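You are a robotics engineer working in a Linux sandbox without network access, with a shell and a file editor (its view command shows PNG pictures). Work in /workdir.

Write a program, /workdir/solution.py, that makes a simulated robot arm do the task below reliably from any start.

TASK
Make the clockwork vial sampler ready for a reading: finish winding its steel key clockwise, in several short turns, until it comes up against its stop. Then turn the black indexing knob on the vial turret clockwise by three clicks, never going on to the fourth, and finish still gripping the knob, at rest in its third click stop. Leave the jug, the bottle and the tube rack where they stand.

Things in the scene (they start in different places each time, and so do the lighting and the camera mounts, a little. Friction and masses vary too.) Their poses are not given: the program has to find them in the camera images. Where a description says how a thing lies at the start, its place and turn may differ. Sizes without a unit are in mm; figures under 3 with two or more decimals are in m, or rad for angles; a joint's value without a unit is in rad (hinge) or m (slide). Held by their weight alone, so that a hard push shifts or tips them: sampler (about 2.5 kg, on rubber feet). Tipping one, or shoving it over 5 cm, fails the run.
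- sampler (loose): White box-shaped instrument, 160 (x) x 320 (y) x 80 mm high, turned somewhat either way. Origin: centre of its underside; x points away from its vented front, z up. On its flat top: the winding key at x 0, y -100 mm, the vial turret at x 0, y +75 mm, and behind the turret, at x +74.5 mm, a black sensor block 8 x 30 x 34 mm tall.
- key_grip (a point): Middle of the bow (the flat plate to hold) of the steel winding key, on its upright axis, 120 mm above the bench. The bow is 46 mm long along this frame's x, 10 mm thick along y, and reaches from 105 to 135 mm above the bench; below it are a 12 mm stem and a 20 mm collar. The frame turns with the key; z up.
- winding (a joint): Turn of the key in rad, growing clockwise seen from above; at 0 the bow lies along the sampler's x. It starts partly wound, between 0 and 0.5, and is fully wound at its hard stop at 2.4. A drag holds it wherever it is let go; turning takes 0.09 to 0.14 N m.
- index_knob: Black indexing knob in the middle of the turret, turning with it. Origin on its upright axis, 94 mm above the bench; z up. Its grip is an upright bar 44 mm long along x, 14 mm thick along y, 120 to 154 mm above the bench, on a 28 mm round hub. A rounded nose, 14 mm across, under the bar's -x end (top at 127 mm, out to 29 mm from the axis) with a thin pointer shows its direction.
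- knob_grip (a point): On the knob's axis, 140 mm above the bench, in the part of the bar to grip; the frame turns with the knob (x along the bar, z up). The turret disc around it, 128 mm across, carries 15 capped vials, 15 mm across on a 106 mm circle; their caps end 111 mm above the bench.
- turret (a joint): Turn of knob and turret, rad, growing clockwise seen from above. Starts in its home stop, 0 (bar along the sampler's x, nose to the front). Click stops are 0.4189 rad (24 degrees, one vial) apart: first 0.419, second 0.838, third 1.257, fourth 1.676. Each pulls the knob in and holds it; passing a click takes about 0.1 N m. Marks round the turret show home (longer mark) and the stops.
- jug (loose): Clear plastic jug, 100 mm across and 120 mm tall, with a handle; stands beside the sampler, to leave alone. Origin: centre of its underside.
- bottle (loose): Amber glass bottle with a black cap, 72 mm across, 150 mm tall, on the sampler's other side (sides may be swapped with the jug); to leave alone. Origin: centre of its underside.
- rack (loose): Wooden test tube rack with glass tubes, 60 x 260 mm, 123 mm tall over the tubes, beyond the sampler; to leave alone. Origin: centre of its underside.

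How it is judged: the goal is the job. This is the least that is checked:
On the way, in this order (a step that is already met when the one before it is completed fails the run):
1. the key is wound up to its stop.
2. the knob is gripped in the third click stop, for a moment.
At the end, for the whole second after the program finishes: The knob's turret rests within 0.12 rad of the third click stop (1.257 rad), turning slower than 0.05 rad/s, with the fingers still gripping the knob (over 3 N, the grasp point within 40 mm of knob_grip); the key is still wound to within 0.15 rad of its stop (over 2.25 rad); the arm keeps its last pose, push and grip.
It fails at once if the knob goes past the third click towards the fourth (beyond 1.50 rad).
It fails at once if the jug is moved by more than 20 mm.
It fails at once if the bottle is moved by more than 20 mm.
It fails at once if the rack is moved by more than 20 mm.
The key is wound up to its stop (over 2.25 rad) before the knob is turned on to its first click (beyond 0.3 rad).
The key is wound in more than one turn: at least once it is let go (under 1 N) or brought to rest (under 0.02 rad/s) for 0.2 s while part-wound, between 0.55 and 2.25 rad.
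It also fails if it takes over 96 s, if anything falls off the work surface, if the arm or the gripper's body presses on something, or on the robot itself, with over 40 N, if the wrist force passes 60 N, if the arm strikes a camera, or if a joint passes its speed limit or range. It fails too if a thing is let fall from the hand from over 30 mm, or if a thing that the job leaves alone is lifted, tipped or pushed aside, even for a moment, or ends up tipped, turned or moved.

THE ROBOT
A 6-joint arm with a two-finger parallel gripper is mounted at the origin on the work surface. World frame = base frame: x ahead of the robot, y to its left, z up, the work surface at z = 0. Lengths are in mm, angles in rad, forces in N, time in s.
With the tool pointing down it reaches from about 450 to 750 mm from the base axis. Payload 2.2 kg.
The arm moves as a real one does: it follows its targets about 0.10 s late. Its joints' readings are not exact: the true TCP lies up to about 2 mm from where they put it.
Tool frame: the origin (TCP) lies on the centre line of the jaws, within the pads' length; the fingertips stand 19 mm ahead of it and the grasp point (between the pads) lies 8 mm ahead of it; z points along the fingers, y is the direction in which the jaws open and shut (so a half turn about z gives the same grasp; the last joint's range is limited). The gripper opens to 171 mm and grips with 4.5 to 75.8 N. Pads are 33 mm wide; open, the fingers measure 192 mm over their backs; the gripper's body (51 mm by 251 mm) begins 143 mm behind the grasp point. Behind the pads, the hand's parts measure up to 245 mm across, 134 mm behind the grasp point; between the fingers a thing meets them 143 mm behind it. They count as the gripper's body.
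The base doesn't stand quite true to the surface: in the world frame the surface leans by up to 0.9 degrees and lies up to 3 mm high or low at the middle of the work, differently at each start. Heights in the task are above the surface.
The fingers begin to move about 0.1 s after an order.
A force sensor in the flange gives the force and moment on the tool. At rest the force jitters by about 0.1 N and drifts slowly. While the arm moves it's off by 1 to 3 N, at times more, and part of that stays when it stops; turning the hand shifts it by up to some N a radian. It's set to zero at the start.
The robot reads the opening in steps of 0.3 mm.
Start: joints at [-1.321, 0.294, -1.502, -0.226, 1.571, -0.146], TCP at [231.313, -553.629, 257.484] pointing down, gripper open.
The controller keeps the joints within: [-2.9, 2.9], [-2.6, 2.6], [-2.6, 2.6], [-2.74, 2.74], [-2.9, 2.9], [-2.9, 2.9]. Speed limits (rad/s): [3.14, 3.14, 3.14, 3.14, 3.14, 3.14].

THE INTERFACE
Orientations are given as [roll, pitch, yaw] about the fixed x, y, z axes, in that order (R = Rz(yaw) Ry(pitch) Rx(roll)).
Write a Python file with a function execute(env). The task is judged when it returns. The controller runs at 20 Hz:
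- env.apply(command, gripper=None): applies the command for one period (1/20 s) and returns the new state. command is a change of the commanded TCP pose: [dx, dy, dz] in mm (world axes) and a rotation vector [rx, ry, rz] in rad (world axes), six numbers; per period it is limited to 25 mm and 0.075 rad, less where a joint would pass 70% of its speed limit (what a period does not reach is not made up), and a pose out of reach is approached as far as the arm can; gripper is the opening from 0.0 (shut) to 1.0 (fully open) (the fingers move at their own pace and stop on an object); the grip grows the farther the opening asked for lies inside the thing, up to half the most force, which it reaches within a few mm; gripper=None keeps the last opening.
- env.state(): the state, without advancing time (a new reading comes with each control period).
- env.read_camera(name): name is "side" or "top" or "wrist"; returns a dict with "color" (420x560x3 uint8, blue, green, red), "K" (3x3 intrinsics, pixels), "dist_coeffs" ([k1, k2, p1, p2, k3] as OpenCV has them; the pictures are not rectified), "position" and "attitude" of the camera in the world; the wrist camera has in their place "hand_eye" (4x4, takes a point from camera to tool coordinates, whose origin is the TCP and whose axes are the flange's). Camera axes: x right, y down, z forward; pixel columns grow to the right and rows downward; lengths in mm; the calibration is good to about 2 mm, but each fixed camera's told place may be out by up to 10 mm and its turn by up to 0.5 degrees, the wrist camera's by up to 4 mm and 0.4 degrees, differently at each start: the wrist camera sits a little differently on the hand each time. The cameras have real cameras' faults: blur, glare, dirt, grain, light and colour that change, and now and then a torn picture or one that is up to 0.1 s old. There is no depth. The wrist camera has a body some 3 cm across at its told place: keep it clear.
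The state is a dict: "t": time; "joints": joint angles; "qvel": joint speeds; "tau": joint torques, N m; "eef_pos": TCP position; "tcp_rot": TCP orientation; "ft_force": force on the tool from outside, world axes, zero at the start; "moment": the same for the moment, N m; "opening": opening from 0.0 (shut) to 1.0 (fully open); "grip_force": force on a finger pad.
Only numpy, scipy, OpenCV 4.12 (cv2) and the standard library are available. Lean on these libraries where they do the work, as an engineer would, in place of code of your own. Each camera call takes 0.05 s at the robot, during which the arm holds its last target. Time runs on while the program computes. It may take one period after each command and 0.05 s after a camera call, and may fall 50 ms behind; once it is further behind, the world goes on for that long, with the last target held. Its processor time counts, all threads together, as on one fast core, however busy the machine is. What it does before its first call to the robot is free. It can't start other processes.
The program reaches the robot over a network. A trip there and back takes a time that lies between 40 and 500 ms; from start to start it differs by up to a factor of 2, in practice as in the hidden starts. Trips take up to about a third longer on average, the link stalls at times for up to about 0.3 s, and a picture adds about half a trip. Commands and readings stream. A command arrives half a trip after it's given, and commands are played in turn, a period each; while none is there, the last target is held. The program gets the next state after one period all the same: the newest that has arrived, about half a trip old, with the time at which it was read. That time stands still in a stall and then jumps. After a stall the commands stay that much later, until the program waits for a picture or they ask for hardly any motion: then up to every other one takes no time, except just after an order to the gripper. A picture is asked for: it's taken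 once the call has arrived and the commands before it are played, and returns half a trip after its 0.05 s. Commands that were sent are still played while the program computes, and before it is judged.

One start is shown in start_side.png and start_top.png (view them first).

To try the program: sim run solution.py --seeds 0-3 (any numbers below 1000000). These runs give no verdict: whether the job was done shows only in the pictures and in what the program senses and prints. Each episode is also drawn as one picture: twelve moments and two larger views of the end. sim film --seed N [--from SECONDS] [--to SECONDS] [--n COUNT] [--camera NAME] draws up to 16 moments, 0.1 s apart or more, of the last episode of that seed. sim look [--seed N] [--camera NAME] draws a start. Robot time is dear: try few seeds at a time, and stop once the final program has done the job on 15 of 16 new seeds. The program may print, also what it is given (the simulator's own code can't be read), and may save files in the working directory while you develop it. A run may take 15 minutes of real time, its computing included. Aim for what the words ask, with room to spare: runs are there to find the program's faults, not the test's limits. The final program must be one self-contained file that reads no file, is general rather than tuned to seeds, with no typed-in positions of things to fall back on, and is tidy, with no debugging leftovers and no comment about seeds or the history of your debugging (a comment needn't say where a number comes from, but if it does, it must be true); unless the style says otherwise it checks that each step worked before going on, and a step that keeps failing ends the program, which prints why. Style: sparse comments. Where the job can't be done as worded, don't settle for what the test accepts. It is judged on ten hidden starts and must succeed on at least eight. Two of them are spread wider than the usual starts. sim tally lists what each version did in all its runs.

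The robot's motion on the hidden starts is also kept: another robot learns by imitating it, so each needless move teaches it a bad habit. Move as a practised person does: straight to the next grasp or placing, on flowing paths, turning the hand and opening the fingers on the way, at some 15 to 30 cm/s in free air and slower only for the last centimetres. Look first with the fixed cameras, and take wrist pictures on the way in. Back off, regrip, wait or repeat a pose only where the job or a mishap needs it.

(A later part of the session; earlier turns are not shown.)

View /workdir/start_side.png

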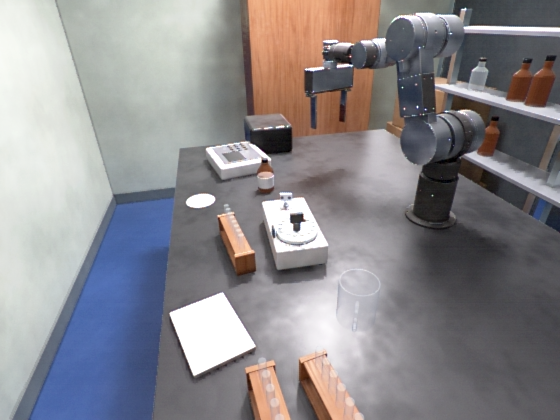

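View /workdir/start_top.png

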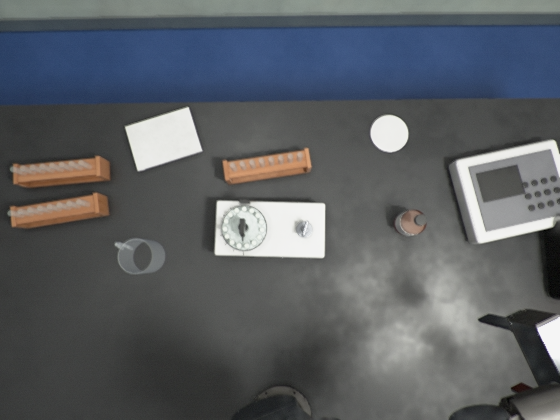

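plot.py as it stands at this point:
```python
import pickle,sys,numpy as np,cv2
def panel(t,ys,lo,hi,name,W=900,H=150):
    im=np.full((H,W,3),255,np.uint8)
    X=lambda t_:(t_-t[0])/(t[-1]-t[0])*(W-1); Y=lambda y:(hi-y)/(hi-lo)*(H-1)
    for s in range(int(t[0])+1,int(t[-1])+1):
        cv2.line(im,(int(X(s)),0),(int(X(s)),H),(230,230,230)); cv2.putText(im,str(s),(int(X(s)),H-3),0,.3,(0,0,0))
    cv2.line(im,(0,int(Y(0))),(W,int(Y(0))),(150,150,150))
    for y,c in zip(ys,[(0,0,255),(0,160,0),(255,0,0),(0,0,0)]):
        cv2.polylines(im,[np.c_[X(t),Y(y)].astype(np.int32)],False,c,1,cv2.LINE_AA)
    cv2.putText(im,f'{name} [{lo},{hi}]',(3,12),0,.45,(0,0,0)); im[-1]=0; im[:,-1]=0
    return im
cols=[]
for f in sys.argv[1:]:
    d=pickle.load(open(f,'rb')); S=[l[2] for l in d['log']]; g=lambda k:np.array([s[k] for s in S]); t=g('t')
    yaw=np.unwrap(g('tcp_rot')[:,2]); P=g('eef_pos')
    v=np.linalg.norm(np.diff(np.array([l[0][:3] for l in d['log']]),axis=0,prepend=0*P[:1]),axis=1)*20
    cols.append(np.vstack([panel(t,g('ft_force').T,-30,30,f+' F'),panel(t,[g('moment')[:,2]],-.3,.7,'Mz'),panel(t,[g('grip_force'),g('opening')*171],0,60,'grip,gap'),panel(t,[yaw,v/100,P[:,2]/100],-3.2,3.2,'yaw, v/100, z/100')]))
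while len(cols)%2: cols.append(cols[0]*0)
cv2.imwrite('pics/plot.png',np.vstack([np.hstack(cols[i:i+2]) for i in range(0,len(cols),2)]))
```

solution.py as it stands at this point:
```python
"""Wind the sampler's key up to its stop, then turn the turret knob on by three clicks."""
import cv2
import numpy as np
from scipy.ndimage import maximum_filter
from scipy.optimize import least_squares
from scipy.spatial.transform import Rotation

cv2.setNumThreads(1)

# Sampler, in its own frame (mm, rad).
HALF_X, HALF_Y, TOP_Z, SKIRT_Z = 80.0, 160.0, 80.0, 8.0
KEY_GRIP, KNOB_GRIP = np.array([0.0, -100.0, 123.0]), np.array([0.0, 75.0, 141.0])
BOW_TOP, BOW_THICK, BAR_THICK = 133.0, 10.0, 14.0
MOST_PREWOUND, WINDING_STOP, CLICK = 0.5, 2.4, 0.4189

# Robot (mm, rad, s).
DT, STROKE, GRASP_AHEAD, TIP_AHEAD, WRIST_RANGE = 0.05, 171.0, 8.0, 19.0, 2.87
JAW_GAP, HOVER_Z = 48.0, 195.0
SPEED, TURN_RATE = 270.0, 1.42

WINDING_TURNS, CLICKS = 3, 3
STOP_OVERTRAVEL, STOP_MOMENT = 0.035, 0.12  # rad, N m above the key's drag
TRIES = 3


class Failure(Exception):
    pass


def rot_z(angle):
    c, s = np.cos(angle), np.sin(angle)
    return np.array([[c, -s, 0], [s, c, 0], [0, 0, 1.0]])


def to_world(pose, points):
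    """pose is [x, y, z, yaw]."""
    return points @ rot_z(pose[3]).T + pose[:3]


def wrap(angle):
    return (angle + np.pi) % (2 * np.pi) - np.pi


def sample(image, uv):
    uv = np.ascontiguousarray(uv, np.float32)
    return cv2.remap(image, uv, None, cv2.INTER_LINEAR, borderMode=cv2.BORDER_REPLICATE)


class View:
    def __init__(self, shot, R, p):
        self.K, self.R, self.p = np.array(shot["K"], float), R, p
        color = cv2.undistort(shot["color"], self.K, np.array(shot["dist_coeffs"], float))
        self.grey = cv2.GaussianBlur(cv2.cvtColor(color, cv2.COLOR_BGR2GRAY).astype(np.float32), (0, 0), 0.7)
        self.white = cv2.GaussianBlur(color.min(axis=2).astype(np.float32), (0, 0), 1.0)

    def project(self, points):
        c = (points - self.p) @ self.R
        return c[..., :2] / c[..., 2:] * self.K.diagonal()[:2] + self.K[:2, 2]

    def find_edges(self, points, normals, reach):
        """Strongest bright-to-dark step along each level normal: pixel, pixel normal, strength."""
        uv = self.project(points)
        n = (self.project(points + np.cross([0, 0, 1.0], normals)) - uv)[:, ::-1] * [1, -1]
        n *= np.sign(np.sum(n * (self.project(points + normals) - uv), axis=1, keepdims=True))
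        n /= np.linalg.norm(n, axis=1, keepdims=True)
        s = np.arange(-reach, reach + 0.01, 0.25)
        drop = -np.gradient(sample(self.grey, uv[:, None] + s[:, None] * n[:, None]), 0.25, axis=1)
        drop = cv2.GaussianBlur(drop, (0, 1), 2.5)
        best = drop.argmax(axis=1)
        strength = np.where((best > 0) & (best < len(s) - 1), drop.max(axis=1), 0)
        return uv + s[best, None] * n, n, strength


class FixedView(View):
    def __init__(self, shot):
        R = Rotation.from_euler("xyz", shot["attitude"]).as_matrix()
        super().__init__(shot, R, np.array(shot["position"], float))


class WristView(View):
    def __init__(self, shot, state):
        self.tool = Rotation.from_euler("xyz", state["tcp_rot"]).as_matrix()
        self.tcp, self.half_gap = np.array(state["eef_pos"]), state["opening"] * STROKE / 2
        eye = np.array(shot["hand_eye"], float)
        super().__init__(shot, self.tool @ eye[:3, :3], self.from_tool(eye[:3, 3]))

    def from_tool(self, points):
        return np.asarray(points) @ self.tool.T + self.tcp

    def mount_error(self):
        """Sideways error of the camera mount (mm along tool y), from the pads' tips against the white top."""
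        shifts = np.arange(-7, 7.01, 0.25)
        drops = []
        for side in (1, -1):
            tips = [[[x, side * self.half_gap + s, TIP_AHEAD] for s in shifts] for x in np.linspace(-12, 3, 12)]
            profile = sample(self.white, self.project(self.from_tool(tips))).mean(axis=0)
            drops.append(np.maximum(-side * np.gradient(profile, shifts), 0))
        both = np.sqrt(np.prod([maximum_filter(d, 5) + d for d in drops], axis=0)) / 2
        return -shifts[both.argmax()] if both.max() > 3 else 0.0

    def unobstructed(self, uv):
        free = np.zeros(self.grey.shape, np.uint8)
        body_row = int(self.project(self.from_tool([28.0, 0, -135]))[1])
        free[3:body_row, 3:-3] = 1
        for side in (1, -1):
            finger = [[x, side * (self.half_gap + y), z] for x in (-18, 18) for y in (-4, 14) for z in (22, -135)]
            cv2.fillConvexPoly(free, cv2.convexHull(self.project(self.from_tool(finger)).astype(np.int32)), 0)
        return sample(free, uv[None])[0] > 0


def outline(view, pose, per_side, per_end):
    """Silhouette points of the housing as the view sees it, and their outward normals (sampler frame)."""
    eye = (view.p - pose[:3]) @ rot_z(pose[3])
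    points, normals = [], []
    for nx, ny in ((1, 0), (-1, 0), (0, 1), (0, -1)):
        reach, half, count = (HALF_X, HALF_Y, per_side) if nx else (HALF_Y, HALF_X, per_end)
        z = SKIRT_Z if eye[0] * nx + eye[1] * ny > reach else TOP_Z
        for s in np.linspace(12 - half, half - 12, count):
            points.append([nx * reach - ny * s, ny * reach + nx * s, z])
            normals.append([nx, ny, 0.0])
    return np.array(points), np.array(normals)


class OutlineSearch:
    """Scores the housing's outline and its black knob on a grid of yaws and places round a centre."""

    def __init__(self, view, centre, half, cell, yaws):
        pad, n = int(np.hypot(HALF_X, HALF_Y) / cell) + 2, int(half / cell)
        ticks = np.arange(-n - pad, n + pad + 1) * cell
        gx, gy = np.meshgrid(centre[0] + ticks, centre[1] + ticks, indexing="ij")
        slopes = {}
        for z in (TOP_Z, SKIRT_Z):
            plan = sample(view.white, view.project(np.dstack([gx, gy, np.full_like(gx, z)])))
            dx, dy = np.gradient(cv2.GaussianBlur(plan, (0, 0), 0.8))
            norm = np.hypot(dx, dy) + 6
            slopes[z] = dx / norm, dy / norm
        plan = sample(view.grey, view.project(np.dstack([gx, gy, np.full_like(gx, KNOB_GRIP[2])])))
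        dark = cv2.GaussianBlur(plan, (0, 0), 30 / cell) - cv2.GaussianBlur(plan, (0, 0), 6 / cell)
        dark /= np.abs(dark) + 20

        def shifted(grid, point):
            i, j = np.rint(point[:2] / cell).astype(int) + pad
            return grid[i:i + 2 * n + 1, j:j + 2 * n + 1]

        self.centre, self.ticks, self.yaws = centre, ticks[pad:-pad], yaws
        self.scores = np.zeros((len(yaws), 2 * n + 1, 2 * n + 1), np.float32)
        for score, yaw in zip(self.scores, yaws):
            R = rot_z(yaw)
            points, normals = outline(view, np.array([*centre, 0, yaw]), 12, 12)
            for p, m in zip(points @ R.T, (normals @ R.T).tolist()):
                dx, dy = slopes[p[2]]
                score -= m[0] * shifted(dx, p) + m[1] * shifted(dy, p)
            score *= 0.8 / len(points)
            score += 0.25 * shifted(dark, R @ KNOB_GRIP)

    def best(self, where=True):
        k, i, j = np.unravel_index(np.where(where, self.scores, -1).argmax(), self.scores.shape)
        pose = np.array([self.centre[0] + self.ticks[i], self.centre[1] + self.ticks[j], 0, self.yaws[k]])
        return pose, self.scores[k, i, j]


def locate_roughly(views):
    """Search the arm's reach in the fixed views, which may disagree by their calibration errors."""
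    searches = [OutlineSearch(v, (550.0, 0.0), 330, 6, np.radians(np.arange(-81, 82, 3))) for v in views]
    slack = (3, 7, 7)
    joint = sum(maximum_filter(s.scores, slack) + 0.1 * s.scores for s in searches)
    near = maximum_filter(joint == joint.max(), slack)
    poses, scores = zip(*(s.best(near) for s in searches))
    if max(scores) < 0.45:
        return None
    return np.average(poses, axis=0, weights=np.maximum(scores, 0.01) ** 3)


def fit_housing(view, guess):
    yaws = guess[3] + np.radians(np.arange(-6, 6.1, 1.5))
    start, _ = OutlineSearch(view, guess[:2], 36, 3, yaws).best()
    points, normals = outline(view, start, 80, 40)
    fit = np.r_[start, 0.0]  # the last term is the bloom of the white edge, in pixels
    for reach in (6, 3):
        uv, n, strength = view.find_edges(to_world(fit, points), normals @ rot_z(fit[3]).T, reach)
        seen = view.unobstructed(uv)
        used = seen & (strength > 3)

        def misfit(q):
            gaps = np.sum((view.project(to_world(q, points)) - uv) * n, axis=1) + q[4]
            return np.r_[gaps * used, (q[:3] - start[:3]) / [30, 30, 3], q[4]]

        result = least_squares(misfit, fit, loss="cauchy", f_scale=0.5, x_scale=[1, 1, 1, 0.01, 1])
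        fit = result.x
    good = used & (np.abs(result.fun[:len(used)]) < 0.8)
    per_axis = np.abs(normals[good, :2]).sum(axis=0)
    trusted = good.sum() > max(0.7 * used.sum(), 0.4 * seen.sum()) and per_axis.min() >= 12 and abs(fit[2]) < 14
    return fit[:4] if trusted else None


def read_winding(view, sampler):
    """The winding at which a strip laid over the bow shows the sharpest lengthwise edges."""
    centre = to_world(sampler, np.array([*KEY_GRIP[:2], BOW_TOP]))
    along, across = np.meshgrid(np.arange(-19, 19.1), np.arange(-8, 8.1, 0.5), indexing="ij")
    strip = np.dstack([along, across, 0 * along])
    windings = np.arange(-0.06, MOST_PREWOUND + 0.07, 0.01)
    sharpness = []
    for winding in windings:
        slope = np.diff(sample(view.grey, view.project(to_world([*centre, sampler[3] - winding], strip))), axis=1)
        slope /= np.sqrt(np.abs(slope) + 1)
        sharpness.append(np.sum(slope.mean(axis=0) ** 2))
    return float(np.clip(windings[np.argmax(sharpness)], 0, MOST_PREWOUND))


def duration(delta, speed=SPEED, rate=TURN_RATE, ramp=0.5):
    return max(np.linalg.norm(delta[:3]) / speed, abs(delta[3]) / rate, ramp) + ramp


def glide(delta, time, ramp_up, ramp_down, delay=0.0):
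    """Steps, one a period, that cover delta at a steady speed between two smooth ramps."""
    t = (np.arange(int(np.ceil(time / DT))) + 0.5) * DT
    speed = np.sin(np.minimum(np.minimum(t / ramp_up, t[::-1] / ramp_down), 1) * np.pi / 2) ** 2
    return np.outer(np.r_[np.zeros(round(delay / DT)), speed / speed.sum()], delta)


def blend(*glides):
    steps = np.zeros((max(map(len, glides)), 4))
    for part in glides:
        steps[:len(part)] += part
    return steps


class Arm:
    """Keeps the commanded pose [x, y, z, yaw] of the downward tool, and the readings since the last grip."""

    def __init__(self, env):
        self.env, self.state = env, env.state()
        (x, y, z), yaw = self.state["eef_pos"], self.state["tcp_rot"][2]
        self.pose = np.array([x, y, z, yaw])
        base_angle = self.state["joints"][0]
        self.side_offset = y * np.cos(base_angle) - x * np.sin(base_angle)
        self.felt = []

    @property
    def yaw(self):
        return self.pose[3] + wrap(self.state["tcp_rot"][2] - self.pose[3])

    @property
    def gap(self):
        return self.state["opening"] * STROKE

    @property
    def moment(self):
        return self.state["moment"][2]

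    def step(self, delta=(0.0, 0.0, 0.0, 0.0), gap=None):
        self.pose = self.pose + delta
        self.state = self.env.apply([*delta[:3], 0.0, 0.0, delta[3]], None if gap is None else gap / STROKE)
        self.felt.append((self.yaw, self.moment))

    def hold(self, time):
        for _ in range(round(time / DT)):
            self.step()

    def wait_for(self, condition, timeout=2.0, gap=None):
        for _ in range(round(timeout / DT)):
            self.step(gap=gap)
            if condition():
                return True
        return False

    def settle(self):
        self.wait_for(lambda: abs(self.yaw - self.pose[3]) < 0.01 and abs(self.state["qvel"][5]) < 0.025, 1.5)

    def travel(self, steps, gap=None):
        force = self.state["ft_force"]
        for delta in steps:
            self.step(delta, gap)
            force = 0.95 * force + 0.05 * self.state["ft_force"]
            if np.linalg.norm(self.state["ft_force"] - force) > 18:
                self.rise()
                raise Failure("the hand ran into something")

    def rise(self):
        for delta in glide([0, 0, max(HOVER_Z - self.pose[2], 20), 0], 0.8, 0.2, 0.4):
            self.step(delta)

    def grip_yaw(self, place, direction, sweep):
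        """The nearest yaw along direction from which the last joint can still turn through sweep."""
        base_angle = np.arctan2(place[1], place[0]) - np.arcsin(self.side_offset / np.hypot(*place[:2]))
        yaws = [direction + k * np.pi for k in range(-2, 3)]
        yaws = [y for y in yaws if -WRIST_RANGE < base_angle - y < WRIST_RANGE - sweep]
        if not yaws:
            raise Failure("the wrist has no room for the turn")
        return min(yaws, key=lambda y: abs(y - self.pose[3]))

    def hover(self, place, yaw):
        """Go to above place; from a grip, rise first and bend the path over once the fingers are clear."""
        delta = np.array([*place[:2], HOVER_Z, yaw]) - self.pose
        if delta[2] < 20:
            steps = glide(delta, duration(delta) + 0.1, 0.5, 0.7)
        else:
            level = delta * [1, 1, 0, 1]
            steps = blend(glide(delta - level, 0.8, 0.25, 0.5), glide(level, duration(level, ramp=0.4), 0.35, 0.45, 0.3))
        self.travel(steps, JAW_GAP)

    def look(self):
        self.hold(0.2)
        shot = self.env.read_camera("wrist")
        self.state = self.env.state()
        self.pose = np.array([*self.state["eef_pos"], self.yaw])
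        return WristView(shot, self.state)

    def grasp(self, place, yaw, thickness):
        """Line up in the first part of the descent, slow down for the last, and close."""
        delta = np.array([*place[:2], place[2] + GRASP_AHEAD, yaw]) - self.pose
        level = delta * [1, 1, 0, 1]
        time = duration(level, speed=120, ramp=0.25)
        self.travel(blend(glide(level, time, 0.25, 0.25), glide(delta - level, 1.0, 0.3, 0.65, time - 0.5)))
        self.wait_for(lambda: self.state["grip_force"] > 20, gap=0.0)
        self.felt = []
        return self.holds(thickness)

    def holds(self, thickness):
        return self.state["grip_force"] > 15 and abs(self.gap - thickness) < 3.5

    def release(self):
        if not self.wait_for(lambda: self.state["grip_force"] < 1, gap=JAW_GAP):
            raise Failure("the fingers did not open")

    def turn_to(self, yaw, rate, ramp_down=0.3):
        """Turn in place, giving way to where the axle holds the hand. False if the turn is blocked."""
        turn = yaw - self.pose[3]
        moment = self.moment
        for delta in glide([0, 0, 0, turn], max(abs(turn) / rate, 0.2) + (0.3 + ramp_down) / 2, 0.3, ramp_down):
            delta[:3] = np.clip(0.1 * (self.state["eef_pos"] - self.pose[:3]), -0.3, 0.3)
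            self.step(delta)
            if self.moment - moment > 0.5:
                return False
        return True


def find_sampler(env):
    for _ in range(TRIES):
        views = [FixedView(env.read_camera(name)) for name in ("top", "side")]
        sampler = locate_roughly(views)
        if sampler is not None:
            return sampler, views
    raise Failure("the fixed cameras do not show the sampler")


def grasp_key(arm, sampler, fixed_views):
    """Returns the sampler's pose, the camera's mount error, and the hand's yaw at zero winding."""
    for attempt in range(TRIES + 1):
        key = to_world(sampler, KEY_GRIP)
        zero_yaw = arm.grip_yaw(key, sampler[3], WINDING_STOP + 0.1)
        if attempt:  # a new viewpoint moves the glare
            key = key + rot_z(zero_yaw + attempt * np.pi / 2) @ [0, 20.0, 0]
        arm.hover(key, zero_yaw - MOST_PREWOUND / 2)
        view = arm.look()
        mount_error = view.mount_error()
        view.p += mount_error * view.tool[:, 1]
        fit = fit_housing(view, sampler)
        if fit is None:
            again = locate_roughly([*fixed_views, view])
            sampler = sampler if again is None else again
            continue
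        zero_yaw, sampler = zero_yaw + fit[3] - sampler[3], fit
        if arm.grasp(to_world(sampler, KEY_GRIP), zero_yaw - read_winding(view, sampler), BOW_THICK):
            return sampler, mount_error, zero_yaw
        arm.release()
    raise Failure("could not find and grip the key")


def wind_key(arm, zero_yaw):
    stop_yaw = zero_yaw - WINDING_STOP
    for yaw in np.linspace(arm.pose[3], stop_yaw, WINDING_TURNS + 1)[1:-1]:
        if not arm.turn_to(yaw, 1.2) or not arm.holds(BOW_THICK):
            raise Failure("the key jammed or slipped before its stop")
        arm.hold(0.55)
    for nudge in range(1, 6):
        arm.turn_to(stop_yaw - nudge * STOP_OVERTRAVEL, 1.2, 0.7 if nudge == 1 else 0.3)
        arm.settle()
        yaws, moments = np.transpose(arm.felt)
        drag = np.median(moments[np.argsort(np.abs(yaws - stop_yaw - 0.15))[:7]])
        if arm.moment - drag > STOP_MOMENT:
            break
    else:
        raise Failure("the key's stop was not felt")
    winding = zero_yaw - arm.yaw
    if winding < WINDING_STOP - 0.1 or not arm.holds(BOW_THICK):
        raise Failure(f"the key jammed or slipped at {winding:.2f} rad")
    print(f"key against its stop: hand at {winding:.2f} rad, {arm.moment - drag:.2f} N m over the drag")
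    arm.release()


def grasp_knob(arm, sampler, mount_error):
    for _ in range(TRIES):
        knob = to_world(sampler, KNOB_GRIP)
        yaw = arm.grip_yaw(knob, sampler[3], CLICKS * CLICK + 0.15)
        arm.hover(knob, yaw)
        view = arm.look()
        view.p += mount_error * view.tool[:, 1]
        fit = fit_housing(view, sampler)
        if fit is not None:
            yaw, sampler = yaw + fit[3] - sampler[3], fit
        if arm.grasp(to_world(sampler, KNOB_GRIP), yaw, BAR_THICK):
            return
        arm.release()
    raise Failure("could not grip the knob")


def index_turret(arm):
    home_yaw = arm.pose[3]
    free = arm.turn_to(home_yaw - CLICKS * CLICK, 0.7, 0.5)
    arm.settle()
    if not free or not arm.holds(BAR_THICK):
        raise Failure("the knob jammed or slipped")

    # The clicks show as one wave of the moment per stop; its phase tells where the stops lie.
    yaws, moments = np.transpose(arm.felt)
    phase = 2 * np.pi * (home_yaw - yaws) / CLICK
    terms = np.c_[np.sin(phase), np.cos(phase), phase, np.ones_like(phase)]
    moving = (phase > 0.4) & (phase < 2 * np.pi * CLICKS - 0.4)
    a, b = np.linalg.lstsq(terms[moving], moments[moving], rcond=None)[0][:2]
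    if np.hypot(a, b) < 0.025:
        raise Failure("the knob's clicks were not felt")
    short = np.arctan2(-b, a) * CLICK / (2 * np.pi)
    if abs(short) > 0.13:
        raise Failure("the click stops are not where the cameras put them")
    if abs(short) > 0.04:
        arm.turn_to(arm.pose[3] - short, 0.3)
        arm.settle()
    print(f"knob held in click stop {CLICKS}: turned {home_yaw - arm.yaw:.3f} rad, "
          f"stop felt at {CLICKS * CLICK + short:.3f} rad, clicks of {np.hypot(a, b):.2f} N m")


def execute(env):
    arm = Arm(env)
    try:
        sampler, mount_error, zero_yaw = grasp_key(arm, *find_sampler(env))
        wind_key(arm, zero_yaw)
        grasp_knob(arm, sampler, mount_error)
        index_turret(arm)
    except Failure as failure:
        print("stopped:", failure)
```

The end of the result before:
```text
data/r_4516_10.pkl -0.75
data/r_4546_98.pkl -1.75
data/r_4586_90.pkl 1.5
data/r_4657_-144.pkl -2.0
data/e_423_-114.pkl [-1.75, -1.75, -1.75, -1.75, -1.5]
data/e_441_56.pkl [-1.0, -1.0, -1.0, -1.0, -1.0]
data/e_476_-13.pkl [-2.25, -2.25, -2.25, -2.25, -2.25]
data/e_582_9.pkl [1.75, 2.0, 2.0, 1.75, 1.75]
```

```bash
cd /workdir; sed -i 's/WINDING_STOP + 0.1)/WINDING_STOP + 0.15)/; s/0.95 \* force + 0.05/0.9 * force + 0.1/' solution.py; mkdir -p old; mv data/r_* old/
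cat > mkdev.sh <<'E'
sed -e 's/^    trusted = /    print("fit", fit.round(3), good.sum(), used.sum(), seen.sum(), per_axis)\n    trusted = /' solution.py | cat - wrap.txt > dev.py
E
sh mkdev.sh; sim run dev.py --seeds 0,3,9,11 | tee out.txt; python3 plot.py $(grep -o 'data/r_.*pkl' out.txt)
```

View /workdir/pics/plot.png

```text
seed 0: ran (19.51 s, 0.16 s of it while the program computed)
  peaks (forces smoothed over 0.04 s; joint_speed as a share of its limit): {'wrist_N': 8.57, 'joint_speed': 0.38}
  printed:
    fit [ 4.23326e+02 -1.16055e+02  4.55000e+00 -3.72000e-01 -2.61000e-01] 142 147 147 [90. 52.]
    key against its stop: hand at 2.43 rad, 0.24 N m over the drag
    fit [ 4.20786e+02 -1.15036e+02 -1.82100e+00 -3.77000e-01  7.10000e-01] 194 201 201 [122.  72.]
    knob held in click stop 3: turned 1.257 rad, stop felt at 1.265 rad, clicks of 0.08 N m
    data/r_4657_-144.pkl
seed 3: ran (20.11 s, 0.17 s of it while the program computed)
  peaks (forces smoothed over 0.04 s; joint_speed as a share of its limit): {'wrist_N': 35.61, 'joint_speed': 0.38}
  printed:
    fit [ 4.43549e+02  6.31020e+01 -1.25400e+00  3.19000e-01 -1.02300e+00] 152 155 155 [97. 55.]
    key against its stop: hand at 2.43 rad, 0.43 N m over the drag
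    fit [ 4.43012e+02  6.32410e+01 -5.53700e+00  3.26000e-01 -4.01000e-01] 200 200 200 [129.  71.]
    knob held in click stop 3: turned 1.254 rad, stop felt at 1.261 rad, clicks of 0.08 N m
    data/r_4516_10.pkl
seed 9: ran (20.62 s, 0.18 s of it while the program computed)
  peaks (forces smoothed over 0.04 s; joint_speed as a share of its limit): {'wrist_N': 22.98, 'joint_speed': 0.41}
  printed:
    fit [ 6.28025e+02  9.32720e+01 -2.21100e+00  7.47000e-01 -2.04000e-01] 130 144 148 [80. 50.]
    key against its stop: hand at 2.43 rad, 0.33 N m over the drag
    fit [ 6.26868e+02  9.36030e+01 -3.41500e+00  7.47000e-01 -3.56000e-01] 192 193 200 [120.  72.]
    knob held in click stop 3: turned 1.255 rad, stop felt at 1.261 rad, clicks of 0.08 N m
    data/r_4707_150.pkl
seed 11: ran (19.63 s, 0.17 s of it while the program computed)
  peaks (forces smoothed over 0.04 s; joint_speed as a share of its limit): {'wrist_N': 10.18, 'joint_speed': 0.39}
  printed:
    fit [ 6.03665e+02 -6.86810e+01 -7.13100e+00 -3.65000e-01  2.10000e-02] 131 132 132 [88. 43.]
    key against its stop: hand at 2.43 rad, 0.36 N m over the drag
    fit [ 6.0138e+02 -6.9009e+01 -2.7540e+00 -3.7200e-01 -1.0170e+00] 188 199 200 [117.  71.]
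    knob held in click stop 3: turned 1.257 rad, stop felt at 1.257 rad, clicks of 0.08 N m
    data/r_4424_47.pkl
seed 0 drawn, picture: /workdir/pics/film_26_0.png
seed 3 drawn, picture: /workdir/pics/film_26_3.png
seed 9 drawn, picture: /workdir/pics/film_26_9.png
seed 11 drawn, picture: /workdir/pics/film_26_11.png
4 run
```

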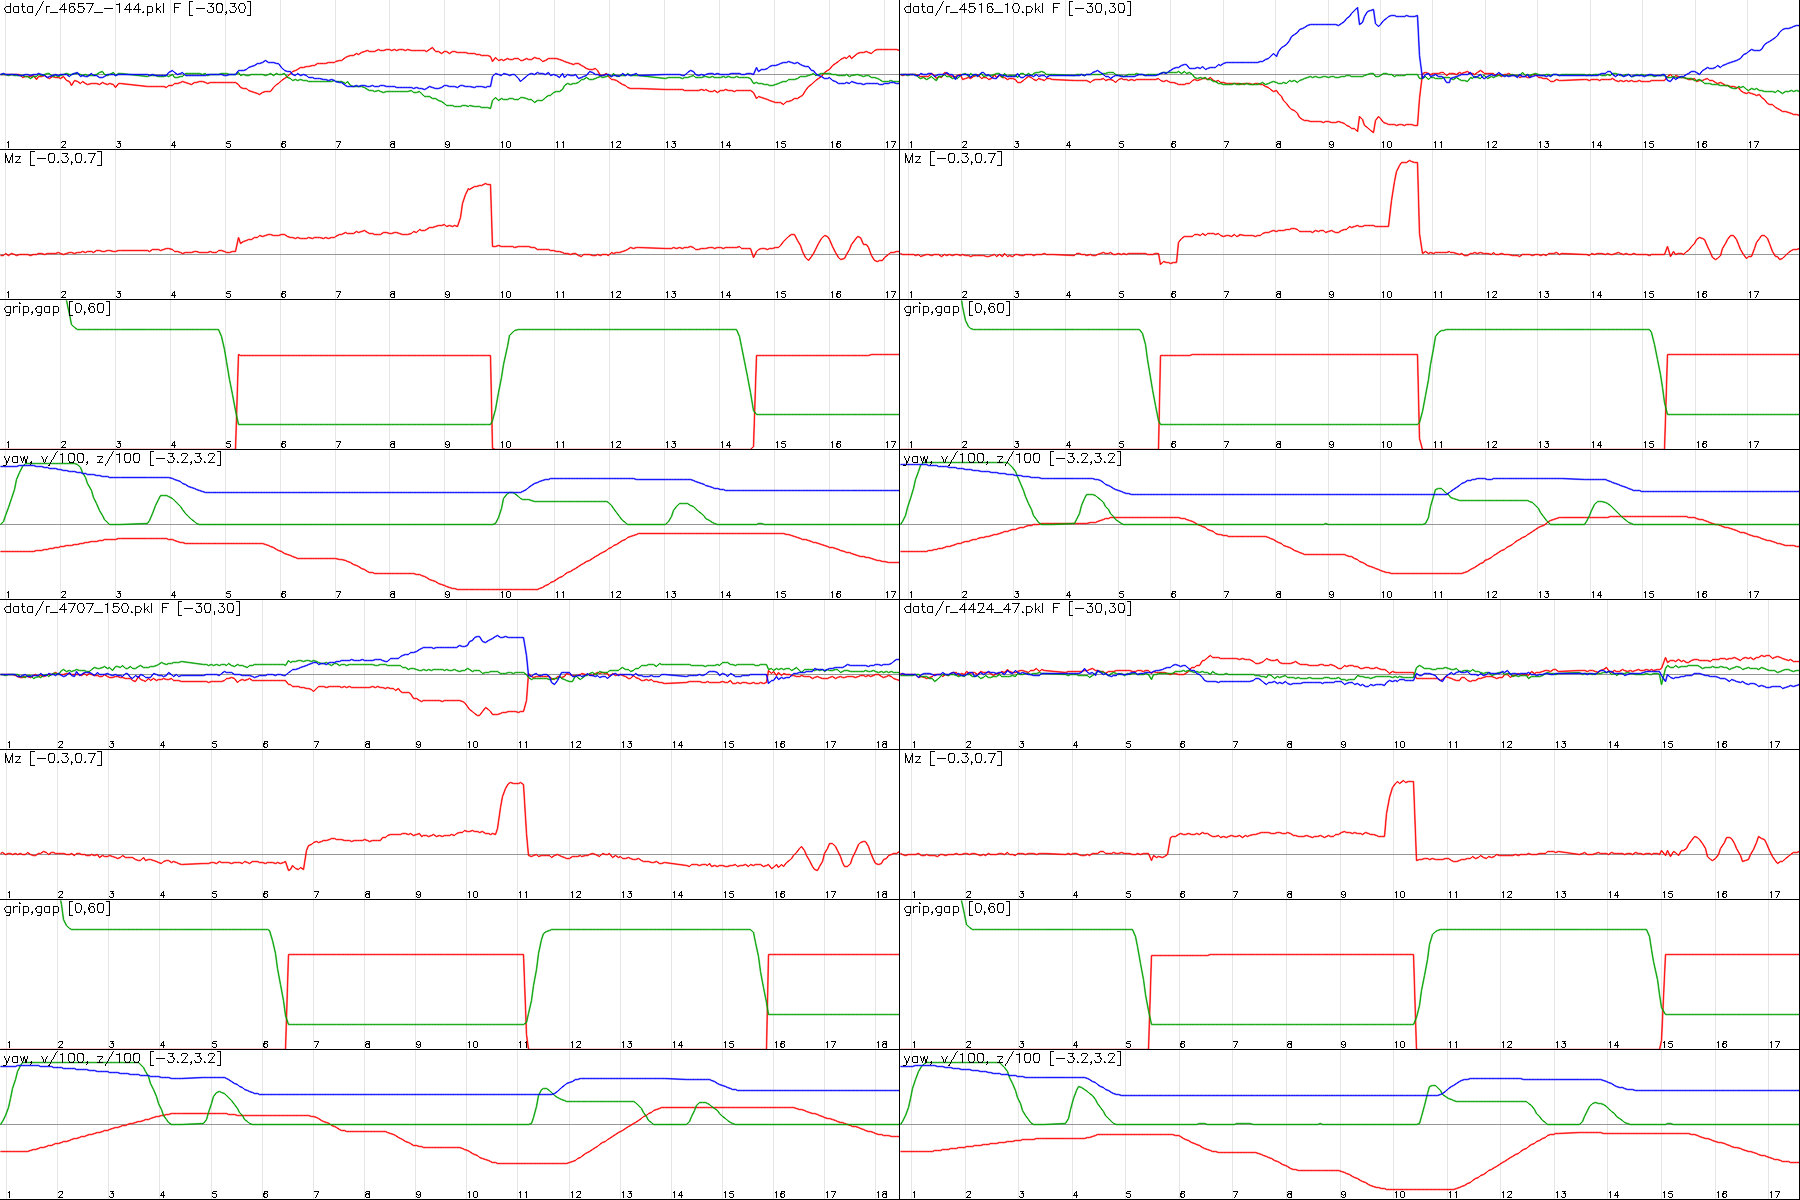

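```bash
cd /workdir; cat > t9.py <<'E'
import pickle,sys,numpy as np
np.set_printoptions(precision=3,suppress=True,linewidth=200)
d=pickle.load(open(sys.argv[1],'rb'))
L=d['log'];i0=[i for i,l in enumerate(L) if l[2]['grip_force']>5][0]-2
for c,g,s in L[i0-6::3]:
    print(f"{s['t']:5.2f}",(c-L[i0][0])[:3].round(2),(s['eef_pos']-L[i0][2]['eef_pos']).round(2),s['tcp_rot'],s['ft_force'].round(1),s['moment'].round(2),s['tau'].round(1),round(s['grip_force']))
E
python3 t9.py data/r_4516_10.pkl
```

```text
 5.40 [0. 0. 0.] [ 0.36 -0.08  0.34] [ 3.141 -0.001  0.29 ] [-2.2  0.  -0.1] [0.01 0.04 0.01] [  1.  -27.7  20.2  -7.5  -0.2  -0.1] 0
 5.56 [0. 0. 0.] [ 0.16 -0.03  0.14] [ 3.141 -0.001  0.29 ] [-2.   0.1 -0.4] [ 0.01  0.03 -0.  ] [  0.7 -27.5  20.   -7.5  -0.1  -0.2] 0
 5.71 [0. 0. 0.] [0. 0. 0.] [ 3.141 -0.001  0.29 ] [-1.9  0.1 -0.2] [0.01 0.03 0.01] [  0.4 -26.5  20.   -7.5  -0.1  -0.1] 0
 5.86 [0.03 0.04 0.01] [-0.05  0.16 -0.04] [-3.142 -0.001  0.29 ] [-2.7  0.7  1. ] [ 0.23  0.28 -0.05] [  0.1 -25.2  19.9  -7.5  -0.1  -0.1] 38
 6.00 [0.09 0.15 0.05] [-0.05  0.16 -0.05] [ 3.142 -0.001  0.29 ] [-3.2  0.8  1.5] [ 0.2   0.35 -0.06] [ -0.2 -25.   19.8  -7.5  -0.1  -0.1] 38
 6.15 [0.14 0.22 0.06] [-0.01  0.15 -0.06] [ 3.141 -0.001  0.289] [-3.8  1.   3. ] [0.26 0.6  0.08] [  0.  -24.5  19.9  -7.4  -0.2   0.4] 38
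 6.30 [0.18 0.27 0.07] [ 0.01  0.04 -0.05] [ 3.141 -0.001  0.232] [-3.8  0.2  3.9] [0.15 0.57 0.12] [  0.5 -24.4  20.4  -7.2  -0.2   0.7] 38
 6.46 [0.22 0.25 0.08] [ 0.02 -0.26 -0.07] [ 3.141 -0.     0.076] [-2.  -1.   2.6] [-0.09  0.2   0.13] [  1.  -24.6  20.8  -7.1  -0.1   0.3] 38
 6.60 [0.26 0.15 0.1 ] [ 0.02 -0.6  -0.03] [ 3.14  -0.001 -0.083] [-1.5 -1.7  3.2] [-0.26  0.08  0.14] [  1.2 -24.7  21.1  -7.1   0.1   0.3] 38
 6.76 [ 0.27 -0.01  0.1 ] [-0.04 -0.93 -0.02] [ 3.139 -0.001 -0.261] [-1.4 -2.2  2.8] [-0.39  0.25  0.14] [  0.9 -24.4  21.5  -7.    0.3   0.3] 38
 6.91 [ 0.27 -0.07  0.11] [-0.14 -1.24 -0.05] [ 3.138 -0.001 -0.418] [-2.6 -3.5  3.9] [-0.44  0.61  0.14] [  0.2 -24.2  21.9  -6.9   0.5  -0. ] 38
 7.06 [ 0.27 -0.07  0.11] [-0.2  -1.39 -0.08] [ 3.138 -0.002 -0.491] [-3.5 -3.9  5. ] [-0.39  0.86  0.13] [  0.2 -23.8  22.2  -6.8   0.7   0.1] 38
 7.21 [ 0.27 -0.07  0.11] [-0.2  -1.36 -0.07] [ 3.138 -0.002 -0.499] [-3.8 -3.8  5. ] [-0.39  0.89  0.13] [  0.3 -23.7  22.4  -6.7   0.9   0.3] 38
 7.32 [ 0.27 -0.07  0.11] [-0.22 -1.39 -0.09] [ 3.138 -0.002 -0.5  ] [-3.8 -3.8  4.8] [-0.4   0.89  0.13] [  0.3 -23.7  22.4  -6.7   0.9   0.3] 38
 7.50 [ 0.22 -0.36  0.11] [-0.21 -1.42 -0.09] [ 3.138 -0.002 -0.5  ] [-3.7 -3.9  5. ] [-0.39  0.89  0.12] [  0.2 -23.7  22.4  -6.7   0.8   0.3] 38
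 7.65 [ 0.19 -0.57  0.1 ] [-0.23 -1.4  -0.1 ] [ 3.138 -0.001 -0.5  ] [-3.7 -4.   5. ] [-0.4   0.89  0.12] [ -0.  -23.8  22.3  -6.7   0.9   0.3] 38
 7.81 [ 0.16 -0.72  0.1 ] [-0.23 -1.48 -0.09] [ 3.139 -0.002 -0.532] [-4.8 -3.9  5.9] [-0.23  1.13  0.15] [ -0.1 -24.   22.1  -6.7   0.8   0.7] 38
 7.95 [ 0.13 -0.87  0.09] [-0.32 -1.69 -0.11] [ 3.139 -0.002 -0.65 ] [-6.7 -2.8  8.4] [-0.12  1.74  0.16] [ -0.  -24.2  22.   -6.7   0.8   0.5] 38
 8.11 [ 0.08 -1.06  0.08] [-0.43 -2.02 -0.11] [ 3.139 -0.002 -0.825] [-9.  -3.6 11.1] [-0.09  2.5   0.16] [  0.  -24.3  21.8  -6.7   0.8   0.4] 38
 8.26 [ 0.   -1.27  0.06] [-0.64 -2.31 -0.21] [ 3.138 -0.003 -0.994] [-13.2  -2.3  13.6] [-0.02  3.41  0.16] [  0.1 -24.5  21.6  -6.8   0.8   0.4] 38
 8.41 [-0.06 -1.43  0.04] [-0.82 -2.61 -0.25] [ 3.138 -0.004 -1.161] [-15.9  -3.1  16.9] [0.09 4.37 0.16] [ -0.1 -24.9  21.2  -6.8   1.    0.1] 38
 8.56 [-0.06 -1.43  0.04] [-0.96 -2.71 -0.32] [ 3.138 -0.004 -1.268] [-18.4  -1.6  19.1] [0.33 5.19 0.15] [ -0.4 -25.5  20.5  -7.    1.   -0. ] 38
 8.71 [-0.06 -1.43  0.04] [-0.94 -2.76 -0.28] [ 3.139 -0.004 -1.288] [-18.9  -1.1  20. ] [0.43 5.24 0.15] [ -0.6 -25.8  20.6  -7.1   1.    0.3] 38
 8.86 [-0.06 -1.43  0.04] [-0.98 -2.79 -0.31] [ 3.139 -0.004 -1.289] [-18.9  -1.1  20.1] [0.43 5.24 0.16] [ -0.5 -25.8  20.5  -7.1   1.    0.3] 38
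 9.00 [-0.18 -1.63  0.01] [-0.98 -2.78 -0.32] [ 3.139 -0.004 -1.289] [-18.8  -1.   20.1] [0.43 5.25 0.16] [ -0.6 -25.8  20.6  -7.1   1.    0.3] 38
 9.14 [-0.31 -1.87 -0.03] [-0.99 -2.78 -0.35] [ 3.139 -0.004 -1.289] [-19.2  -1.1  20. ] [0.44 5.26 0.15] [ -0.6 -25.8  20.6  -7.1   1.    0.3] 38
 9.31 [-0.4  -2.04 -0.07] [-1.01 -2.81 -0.33] [ 3.139 -0.004 -1.301] [-19.6  -0.7  21.5] [0.55 5.33 0.16] [ -0.9 -26.9  20.3  -7.4   1.    0.7] 38
 9.45 [-0.49 -2.18 -0.1 ] [-1.15 -2.91 -0.34] [ 3.139 -0.004 -1.394] [-21.7  -0.6  24.4] [0.75 5.86 0.18] [ -1.2 -26.1  20.3  -7.6   1.    0.7] 38
 9.61 [-0.61 -2.31 -0.12] [-1.07 -2.95 -0.32] [ 3.14  -0.004 -1.57 ] [-16.9  -1.   20.1] [0.58 4.57 0.19] [ -1.2 -26.1  20.1  -7.8   0.9   0.4] 38
 9.76 [-0.67 -2.41 -0.14] [-1.3  -2.94 -0.36] [ 3.141 -0.004 -1.746] [-21.4   0.2  25.2] [0.9  5.87 0.19] [ -1.6 -25.8  20.1  -7.9   0.9   0.4] 38
 9.91 [-0.78 -2.47 -0.16] [-1.43 -2.84 -0.34] [ 3.141 -0.003 -1.907] [-18.7  -0.7  20.6] [0.75 4.94 0.19] [ -1.8 -24.8  20.3  -8.1   0.8   0.3] 38
10.06 [-0.84 -2.49 -0.16] [-1.33 -2.78 -0.38] [ 3.142 -0.003 -2.028] [-19.3   0.5  21.6] [0.96 5.06 0.18] [ -1.5 -26.1  19.9  -8.1   0.7   0.2] 38
10.21 [-0.85 -2.49 -0.16] [-1.44 -2.72 -0.39] [-3.142 -0.003 -2.091] [-20.2   0.   23.6] [1.02 5.39 0.36] [ -2.  -25.7  19.9  -8.2   0.7   0.3] 38
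10.36 [-0.85 -2.49 -0.16] [-1.51 -2.7  -0.39] [-3.142 -0.003 -2.109] [-20.2  -0.4  23.5] [0.99 5.43 0.6 ] [ -2.1 -25.7  19.9  -8.3   0.7   0.7] 38
10.50 [-0.85 -2.49 -0.16] [-1.51 -2.71 -0.38] [-3.141 -0.003 -2.11 ] [-20.3  -0.1  23.7] [0.97 5.41 0.62] [ -2.1 -25.7  19.9  -8.3   0.6   0.8] 38
10.65 [-0.85 -2.49 -0.16] [-1.5  -2.73 -0.37] [-3.141 -0.003 -2.111] [-20.4  -0.   23.2] [0.98 5.42 0.62] [ -2.1 -25.7  19.9  -8.3   0.6   0.8] 38
10.80 [-0.85 -2.49 -0.16] [-1.77 -2.04 -1.43] [ 3.139 -0.001 -2.115] [ 0.5 -1.6 -1.7] [-0.01 -0.01  0.01] [ -1.3 -28.6  20.4  -7.8  -0.    0. ] 0
10.96 [-0.85 -2.49  5.46] [-1.37 -2.12 -1.01] [ 3.14  -0.    -2.115] [ 0.1 -1.2 -0.6] [0.02 0.01 0.02] [ -1.7 -28.7  20.9  -7.3   0.1  -0. ] 0
11.11 [-0.85 -2.49 26.77] [-1.34 -2.29 -0.94] [ 3.141 -0.    -2.115] [ 0.3 -1.6 -0.6] [0.   0.   0.01] [ -1.7 -33.7  21.7  -6.5   0.1  -0.1] 0
11.25 [-1.48 -0.54 48.27] [-3.47 -1.88  1.07] [ 3.134 -0.002 -2.116] [-0.2 -1.  -3.1] [0.02 0.02 0.01] [ -1.2 -54.6  30.8  -4.9   0.1  -0.1] 0
11.39 [-4.73  9.61 61.56] [-2.35 -2.15 20.34] [ 3.138 -0.001 -2.115] [ 0.3 -1.9 -1.2] [-0.01 -0.03  0.01] [ -1.  -32.2  26.9  -5.6   0.1  -0.2] 0
11.55 [-9.35 24.01 65.21] [-1.39 -1.53 45.54] [-3.14   0.    -2.091] [ 0.6 -2.3  0.2] [-0.08 -0.04  0.  ] [  4.3 -25.4  23.6  -6.2   0.1  -0.5] 0
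11.71 [-13.99  38.46  65.25] [-4.19  7.95 61.13] [-3.139  0.    -1.951] [ 0.4 -1.4  0.7] [-0.05 -0.02  0.  ] [  3.2 -22.7  23.4  -6.4   0.1  -0.4] 0
11.86 [-18.62  52.92  65.25] [-8.2  22.14 66.29] [-3.137 -0.    -1.75 ] [ 1.  -1.1 -0.7] [-0.01 -0.02  0.  ] [  1.7 -23.5  21.2  -5.9   0.1  -0.2] 0
11.99 [-23.25  67.38  65.25] [-13.09  35.21  65.57] [-3.14  -0.    -1.565] [ 0.6 -0.4 -1.4] [0.   0.01 0.01] [  1.7 -27.3  24.2  -6.    0.1  -0.2] 0
12.16 [-27.89  81.83  65.25] [-18.22  51.28  65.54] [-3.14  -0.001 -1.333] [ 0.4 -1.  -0.5] [ 0.   -0.    0.01] [  1.7 -26.1  23.8  -5.8   0.1  -0.2] 0
12.31 [-32.52  96.29  65.25] [-22.83  65.76  65.57] [-3.14  -0.001 -1.124] [-0.7 -0.3 -0.1] [0.   0.01 0.  ] [  1.7 -25.4  23.8  -5.8   0.1  -0.2] 0
12.45 [-37.16 110.74  65.25] [-27.2   79.42  65.58] [-3.14  -0.001 -0.927] [ 0.2 -0.4 -1. ] [0.01 0.01 0.  ] [  1.7 -24.9  23.8  -5.8   0.1  -0.2] 0
12.61 [-41.79 125.2   65.25] [-32.05  94.69  65.65] [-3.14  -0.001 -0.707] [-0.6 -0.4 -1. ] [ 0.01  0.02 -0.01] [  1.8 -24.4  23.8  -5.8   0.1  -0.2] 0
12.76 [-46.43 139.66  65.25] [-36.65 109.14  65.68] [-3.141 -0.002 -0.498] [-0.9 -0.5 -0.7] [ 0.01  0.02 -0.  ] [  1.8 -23.9  23.8  -5.8   0.1  -0.2] 0
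12.91 [-50.95 153.75  65.25] [-41.29 123.62  65.66] [-3.141 -0.002 -0.289] [-0.1  0.1 -0.9] [ 0.    0.02 -0.01] [  1.8 -23.6  23.9  -5.8   0.1  -0.2] 0
13.05 [-54.03 163.35  65.25] [-45.64 137.29  65.69] [-3.141 -0.002 -0.092] [-1.4 -0.2 -0.5] [ 0.01  0.03 -0.01] [  1.8 -23.4  23.9  -5.9   0.1  -0.2] 0
13.20 [-54.91 166.12  65.25] [-50.17 151.52  65.71] [-3.141 -0.002  0.111] [-2.2  0.2 -0.5] [0.04 0.04 0.01] [  0.5 -23.1  23.9  -5.9   0.1  -0. ] 0
13.36 [-54.93 166.16  65.25] [-53.66 162.36  65.7 ] [ 3.142 -0.002  0.264] [-2.  -0.1 -0. ] [0.07 0.06 0.01] [ -0.9 -23.4  23.9  -5.9   0.1   0.1] 0
13.88 [-54.93 166.16  65.17] [-55.13 166.01  65.12] [ 3.142 -0.     0.319] [-2.  -0.2 -0.4] [ 0.01  0.03 -0.  ] [  1.8 -16.7  25.1  -5.9  -0.   -0.1] 0
14.03 [-55.3  166.12  59.52] [-55.23 166.1   64.91] [-3.142 -0.     0.32 ] [-2.2 -0.3 -0.2] [0.   0.03 0.  ] [  1.8 -16.6  25.5  -5.8  -0.   -0.1] 0
14.18 [-55.96 166.05  45.55] [-55.27 166.18  64.75] [-3.141  0.     0.32 ] [-2.4 -0.1 -0. ] [0.01 0.04 0.01] [  1.7 -13.4  21.7  -8.3  -0.1  -0.2] 0
14.33 [-56.14 166.03  31.39] [-54.59 166.3   60.75] [ 3.141 -0.003  0.322] [-1.9  0.   1.2] [0.01 0.02 0.  ] [ 1.6 -7.2 18.9 -8.2 -0.1 -0.2] 0
14.48 [-56.14 166.03  20.63] [-56.26 166.07  46.19] [-3.141  0.     0.326] [-2.4  0.3 -0.8] [0.02 0.04 0.01] [  1.6 -14.9  23.3  -7.8  -0.1  -0.1] 0
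14.63 [-56.14 166.03  14.98] [-56.81 166.01  31.49] [-3.141  0.002  0.327] [-2.7 -0.4 -0.6] [ 0.01  0.04 -0.  ] [  1.6 -19.6  23.1  -7.4  -0.1  -0.2] 0
14.78 [-56.14 166.03  13.55] [-57.11 165.97  20.04] [-3.141  0.003  0.327] [-2.4 -0.6 -0.8] [0.01 0.04 0.  ] [  1.6 -24.2  23.   -7.2  -0.1  -0.2] 0
14.93 [-56.14 166.03  13.53] [-56.79 166.02  14.38] [-3.141  0.002  0.327] [-2.6 -0.4 -0.3] [ 0.01  0.04 -0.  ] [  1.6 -24.3  22.2  -7.2  -0.1  -0.1] 0
15.08 [-56.14 166.03  13.53] [-56.27 166.07  13.42] [-3.142 -0.     0.327] [-2.9 -0.5 -0.3] [ 0.    0.05 -0.  ] [  1.7 -20.9  21.1  -7.4  -0.2  -0.2] 0
15.23 [-56.14 166.03  13.53] [-56.12 166.1   13.52] [ 3.142 -0.001  0.327] [-2.6 -0.6 -0.4] [ 0.    0.03 -0.  ] [  1.6 -21.   20.6  -7.5  -0.2  -0.1] 0
15.38 [-56.14 166.03  13.53] [-56.26 166.1   13.41] [-3.142 -0.     0.327] [-2.3 -0.3 -0.1] [ 0.01  0.04 -0.  ] [  1.5 -20.3  20.8  -7.5  -0.2  -0.2] 0
15.53 [-56.13 166.    13.52] [-56.15 165.51  13.43] [ 3.14  -0.     0.327] [-0.2 -1.3 -2.8] [-0.31 -0.57 -0.01] [  1.5 -19.6  20.5  -7.4   0.2  -0.1] 38
15.68 [-56.1  165.91  13.49] [-56.13 165.5   13.43] [ 3.14  -0.     0.327] [-1.  -1.3 -1.4] [-0.24 -0.28  0.  ] [  1.5 -19.5  20.4  -7.4   0.2  -0.1] 38
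15.83 [-56.06 165.85  13.47] [-56.13 165.52  13.4 ] [ 3.14  -0.     0.326] [-1.5 -1.5 -0.2] [-0.27 -0.06  0.02] [  1.1 -19.1  20.4  -7.5   0.3   0.4] 38
15.98 [-56.04 165.8   13.44] [-56.09 165.47  13.4 ] [ 3.14  -0.     0.288] [-1.8 -2.6  1.3] [-0.34  0.12  0.07] [  0.5 -18.8  20.2  -7.4   0.6   0.5] 38
16.13 [-56.02 165.75  13.42] [-56.04 165.33  13.4 ] [ 3.139 -0.001  0.195] [-2.5 -2.9  1.4] [-0.44  0.22  0.1 ] [  0.2 -18.7  20.2  -7.4   0.6   0.3] 38
16.27 [-55.99 165.67  13.41] [-56.04 165.2   13.36] [ 3.139 -0.001  0.097] [-2.3 -3.5  2.5] [-0.54  0.38  0.02] [ -0.1 -18.5  20.1  -7.4   0.5   0.2] 38
16.43 [-55.96 165.58  13.39] [-56.02 165.04  13.36] [ 3.139 -0.001 -0.014] [-3.8 -4.1  3.5] [-0.62  0.61 -0.03] [  0.2 -18.3  20.1  -7.5   0.5   0.1] 38
16.58 [-55.94 165.46  13.38] [-55.99 164.9   13.35] [ 3.139 -0.001 -0.118] [-4.3 -4.3  3.9] [-0.68  0.86  0.07] [  0.2 -18.1  20.1  -7.6   0.5   0.3] 38
16.73 [-55.92 165.35  13.37] [-56.   164.75  13.34] [ 3.139 -0.001 -0.223] [-4.8 -5.6  5.2] [-0.76  1.15  0.12] [  0.3 -18.   20.2  -7.6   0.6   0.3] 38
16.88 [-55.9  165.22  13.35] [-55.98 164.6   13.35] [ 3.139 -0.002 -0.322] [-6.3 -5.1  6.5] [-0.8   1.58  0.03] [  0.4 -18.   20.3  -7.7   0.6   0.2] 38
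17.02 [-55.89 165.09  13.34] [-56.01 164.48  13.32] [ 3.139 -0.002 -0.427] [-7.4 -6.3  9.3] [-0.83  2.05 -0.02] [  0.4 -18.1  20.3  -7.8   0.6   0.1] 38
17.18 [-55.89 164.95  13.33] [-56.05 164.35  13.27] [ 3.139 -0.002 -0.531] [-8.5 -5.6  9.8] [-0.9   2.31  0.08] [  0.2 -18.4  20.3  -7.8   0.6   0.3] 38
17.32 [-55.89 164.82  13.31] [-56.06 164.21  13.27] [ 3.139 -0.002 -0.635] [-10.2  -6.9  12. ] [-0.98  2.72  0.13] [ -0.  -18.6  20.3  -7.8   0.7   0.3] 38
17.48 [-55.9  164.69  13.29] [-56.1  164.08  13.24] [ 3.14  -0.003 -0.747] [-12.3  -6.9  14.1] [-1.04  3.31  0.02] [ -0.1 -19.   20.3  -7.9   0.6   0.2] 38
17.62 [-55.92 164.56  13.28] [-56.1  163.98  13.24] [ 3.14  -0.003 -0.834] [-14.2  -6.7  16.8] [-1.11  3.76 -0.04] [ -0.2 -19.4  20.3  -8.    0.7   0. ] 38
17.77 [-55.93 164.52  13.27] [-56.14 163.92  13.23] [ 3.14  -0.003 -0.904] [-15.4  -6.8  18.7] [-1.12  4.2   0.01] [ -0.4 -19.9  20.2  -8.1   0.7   0. ] 38
17.93 [-55.93 164.52  13.27] [-56.15 163.88  13.2 ] [ 3.14  -0.003 -0.927] [-16.1  -6.6  19.7] [-1.11  4.39  0.03] [ -0.7 -20.5  20.1  -8.    0.7   0.1] 38
```

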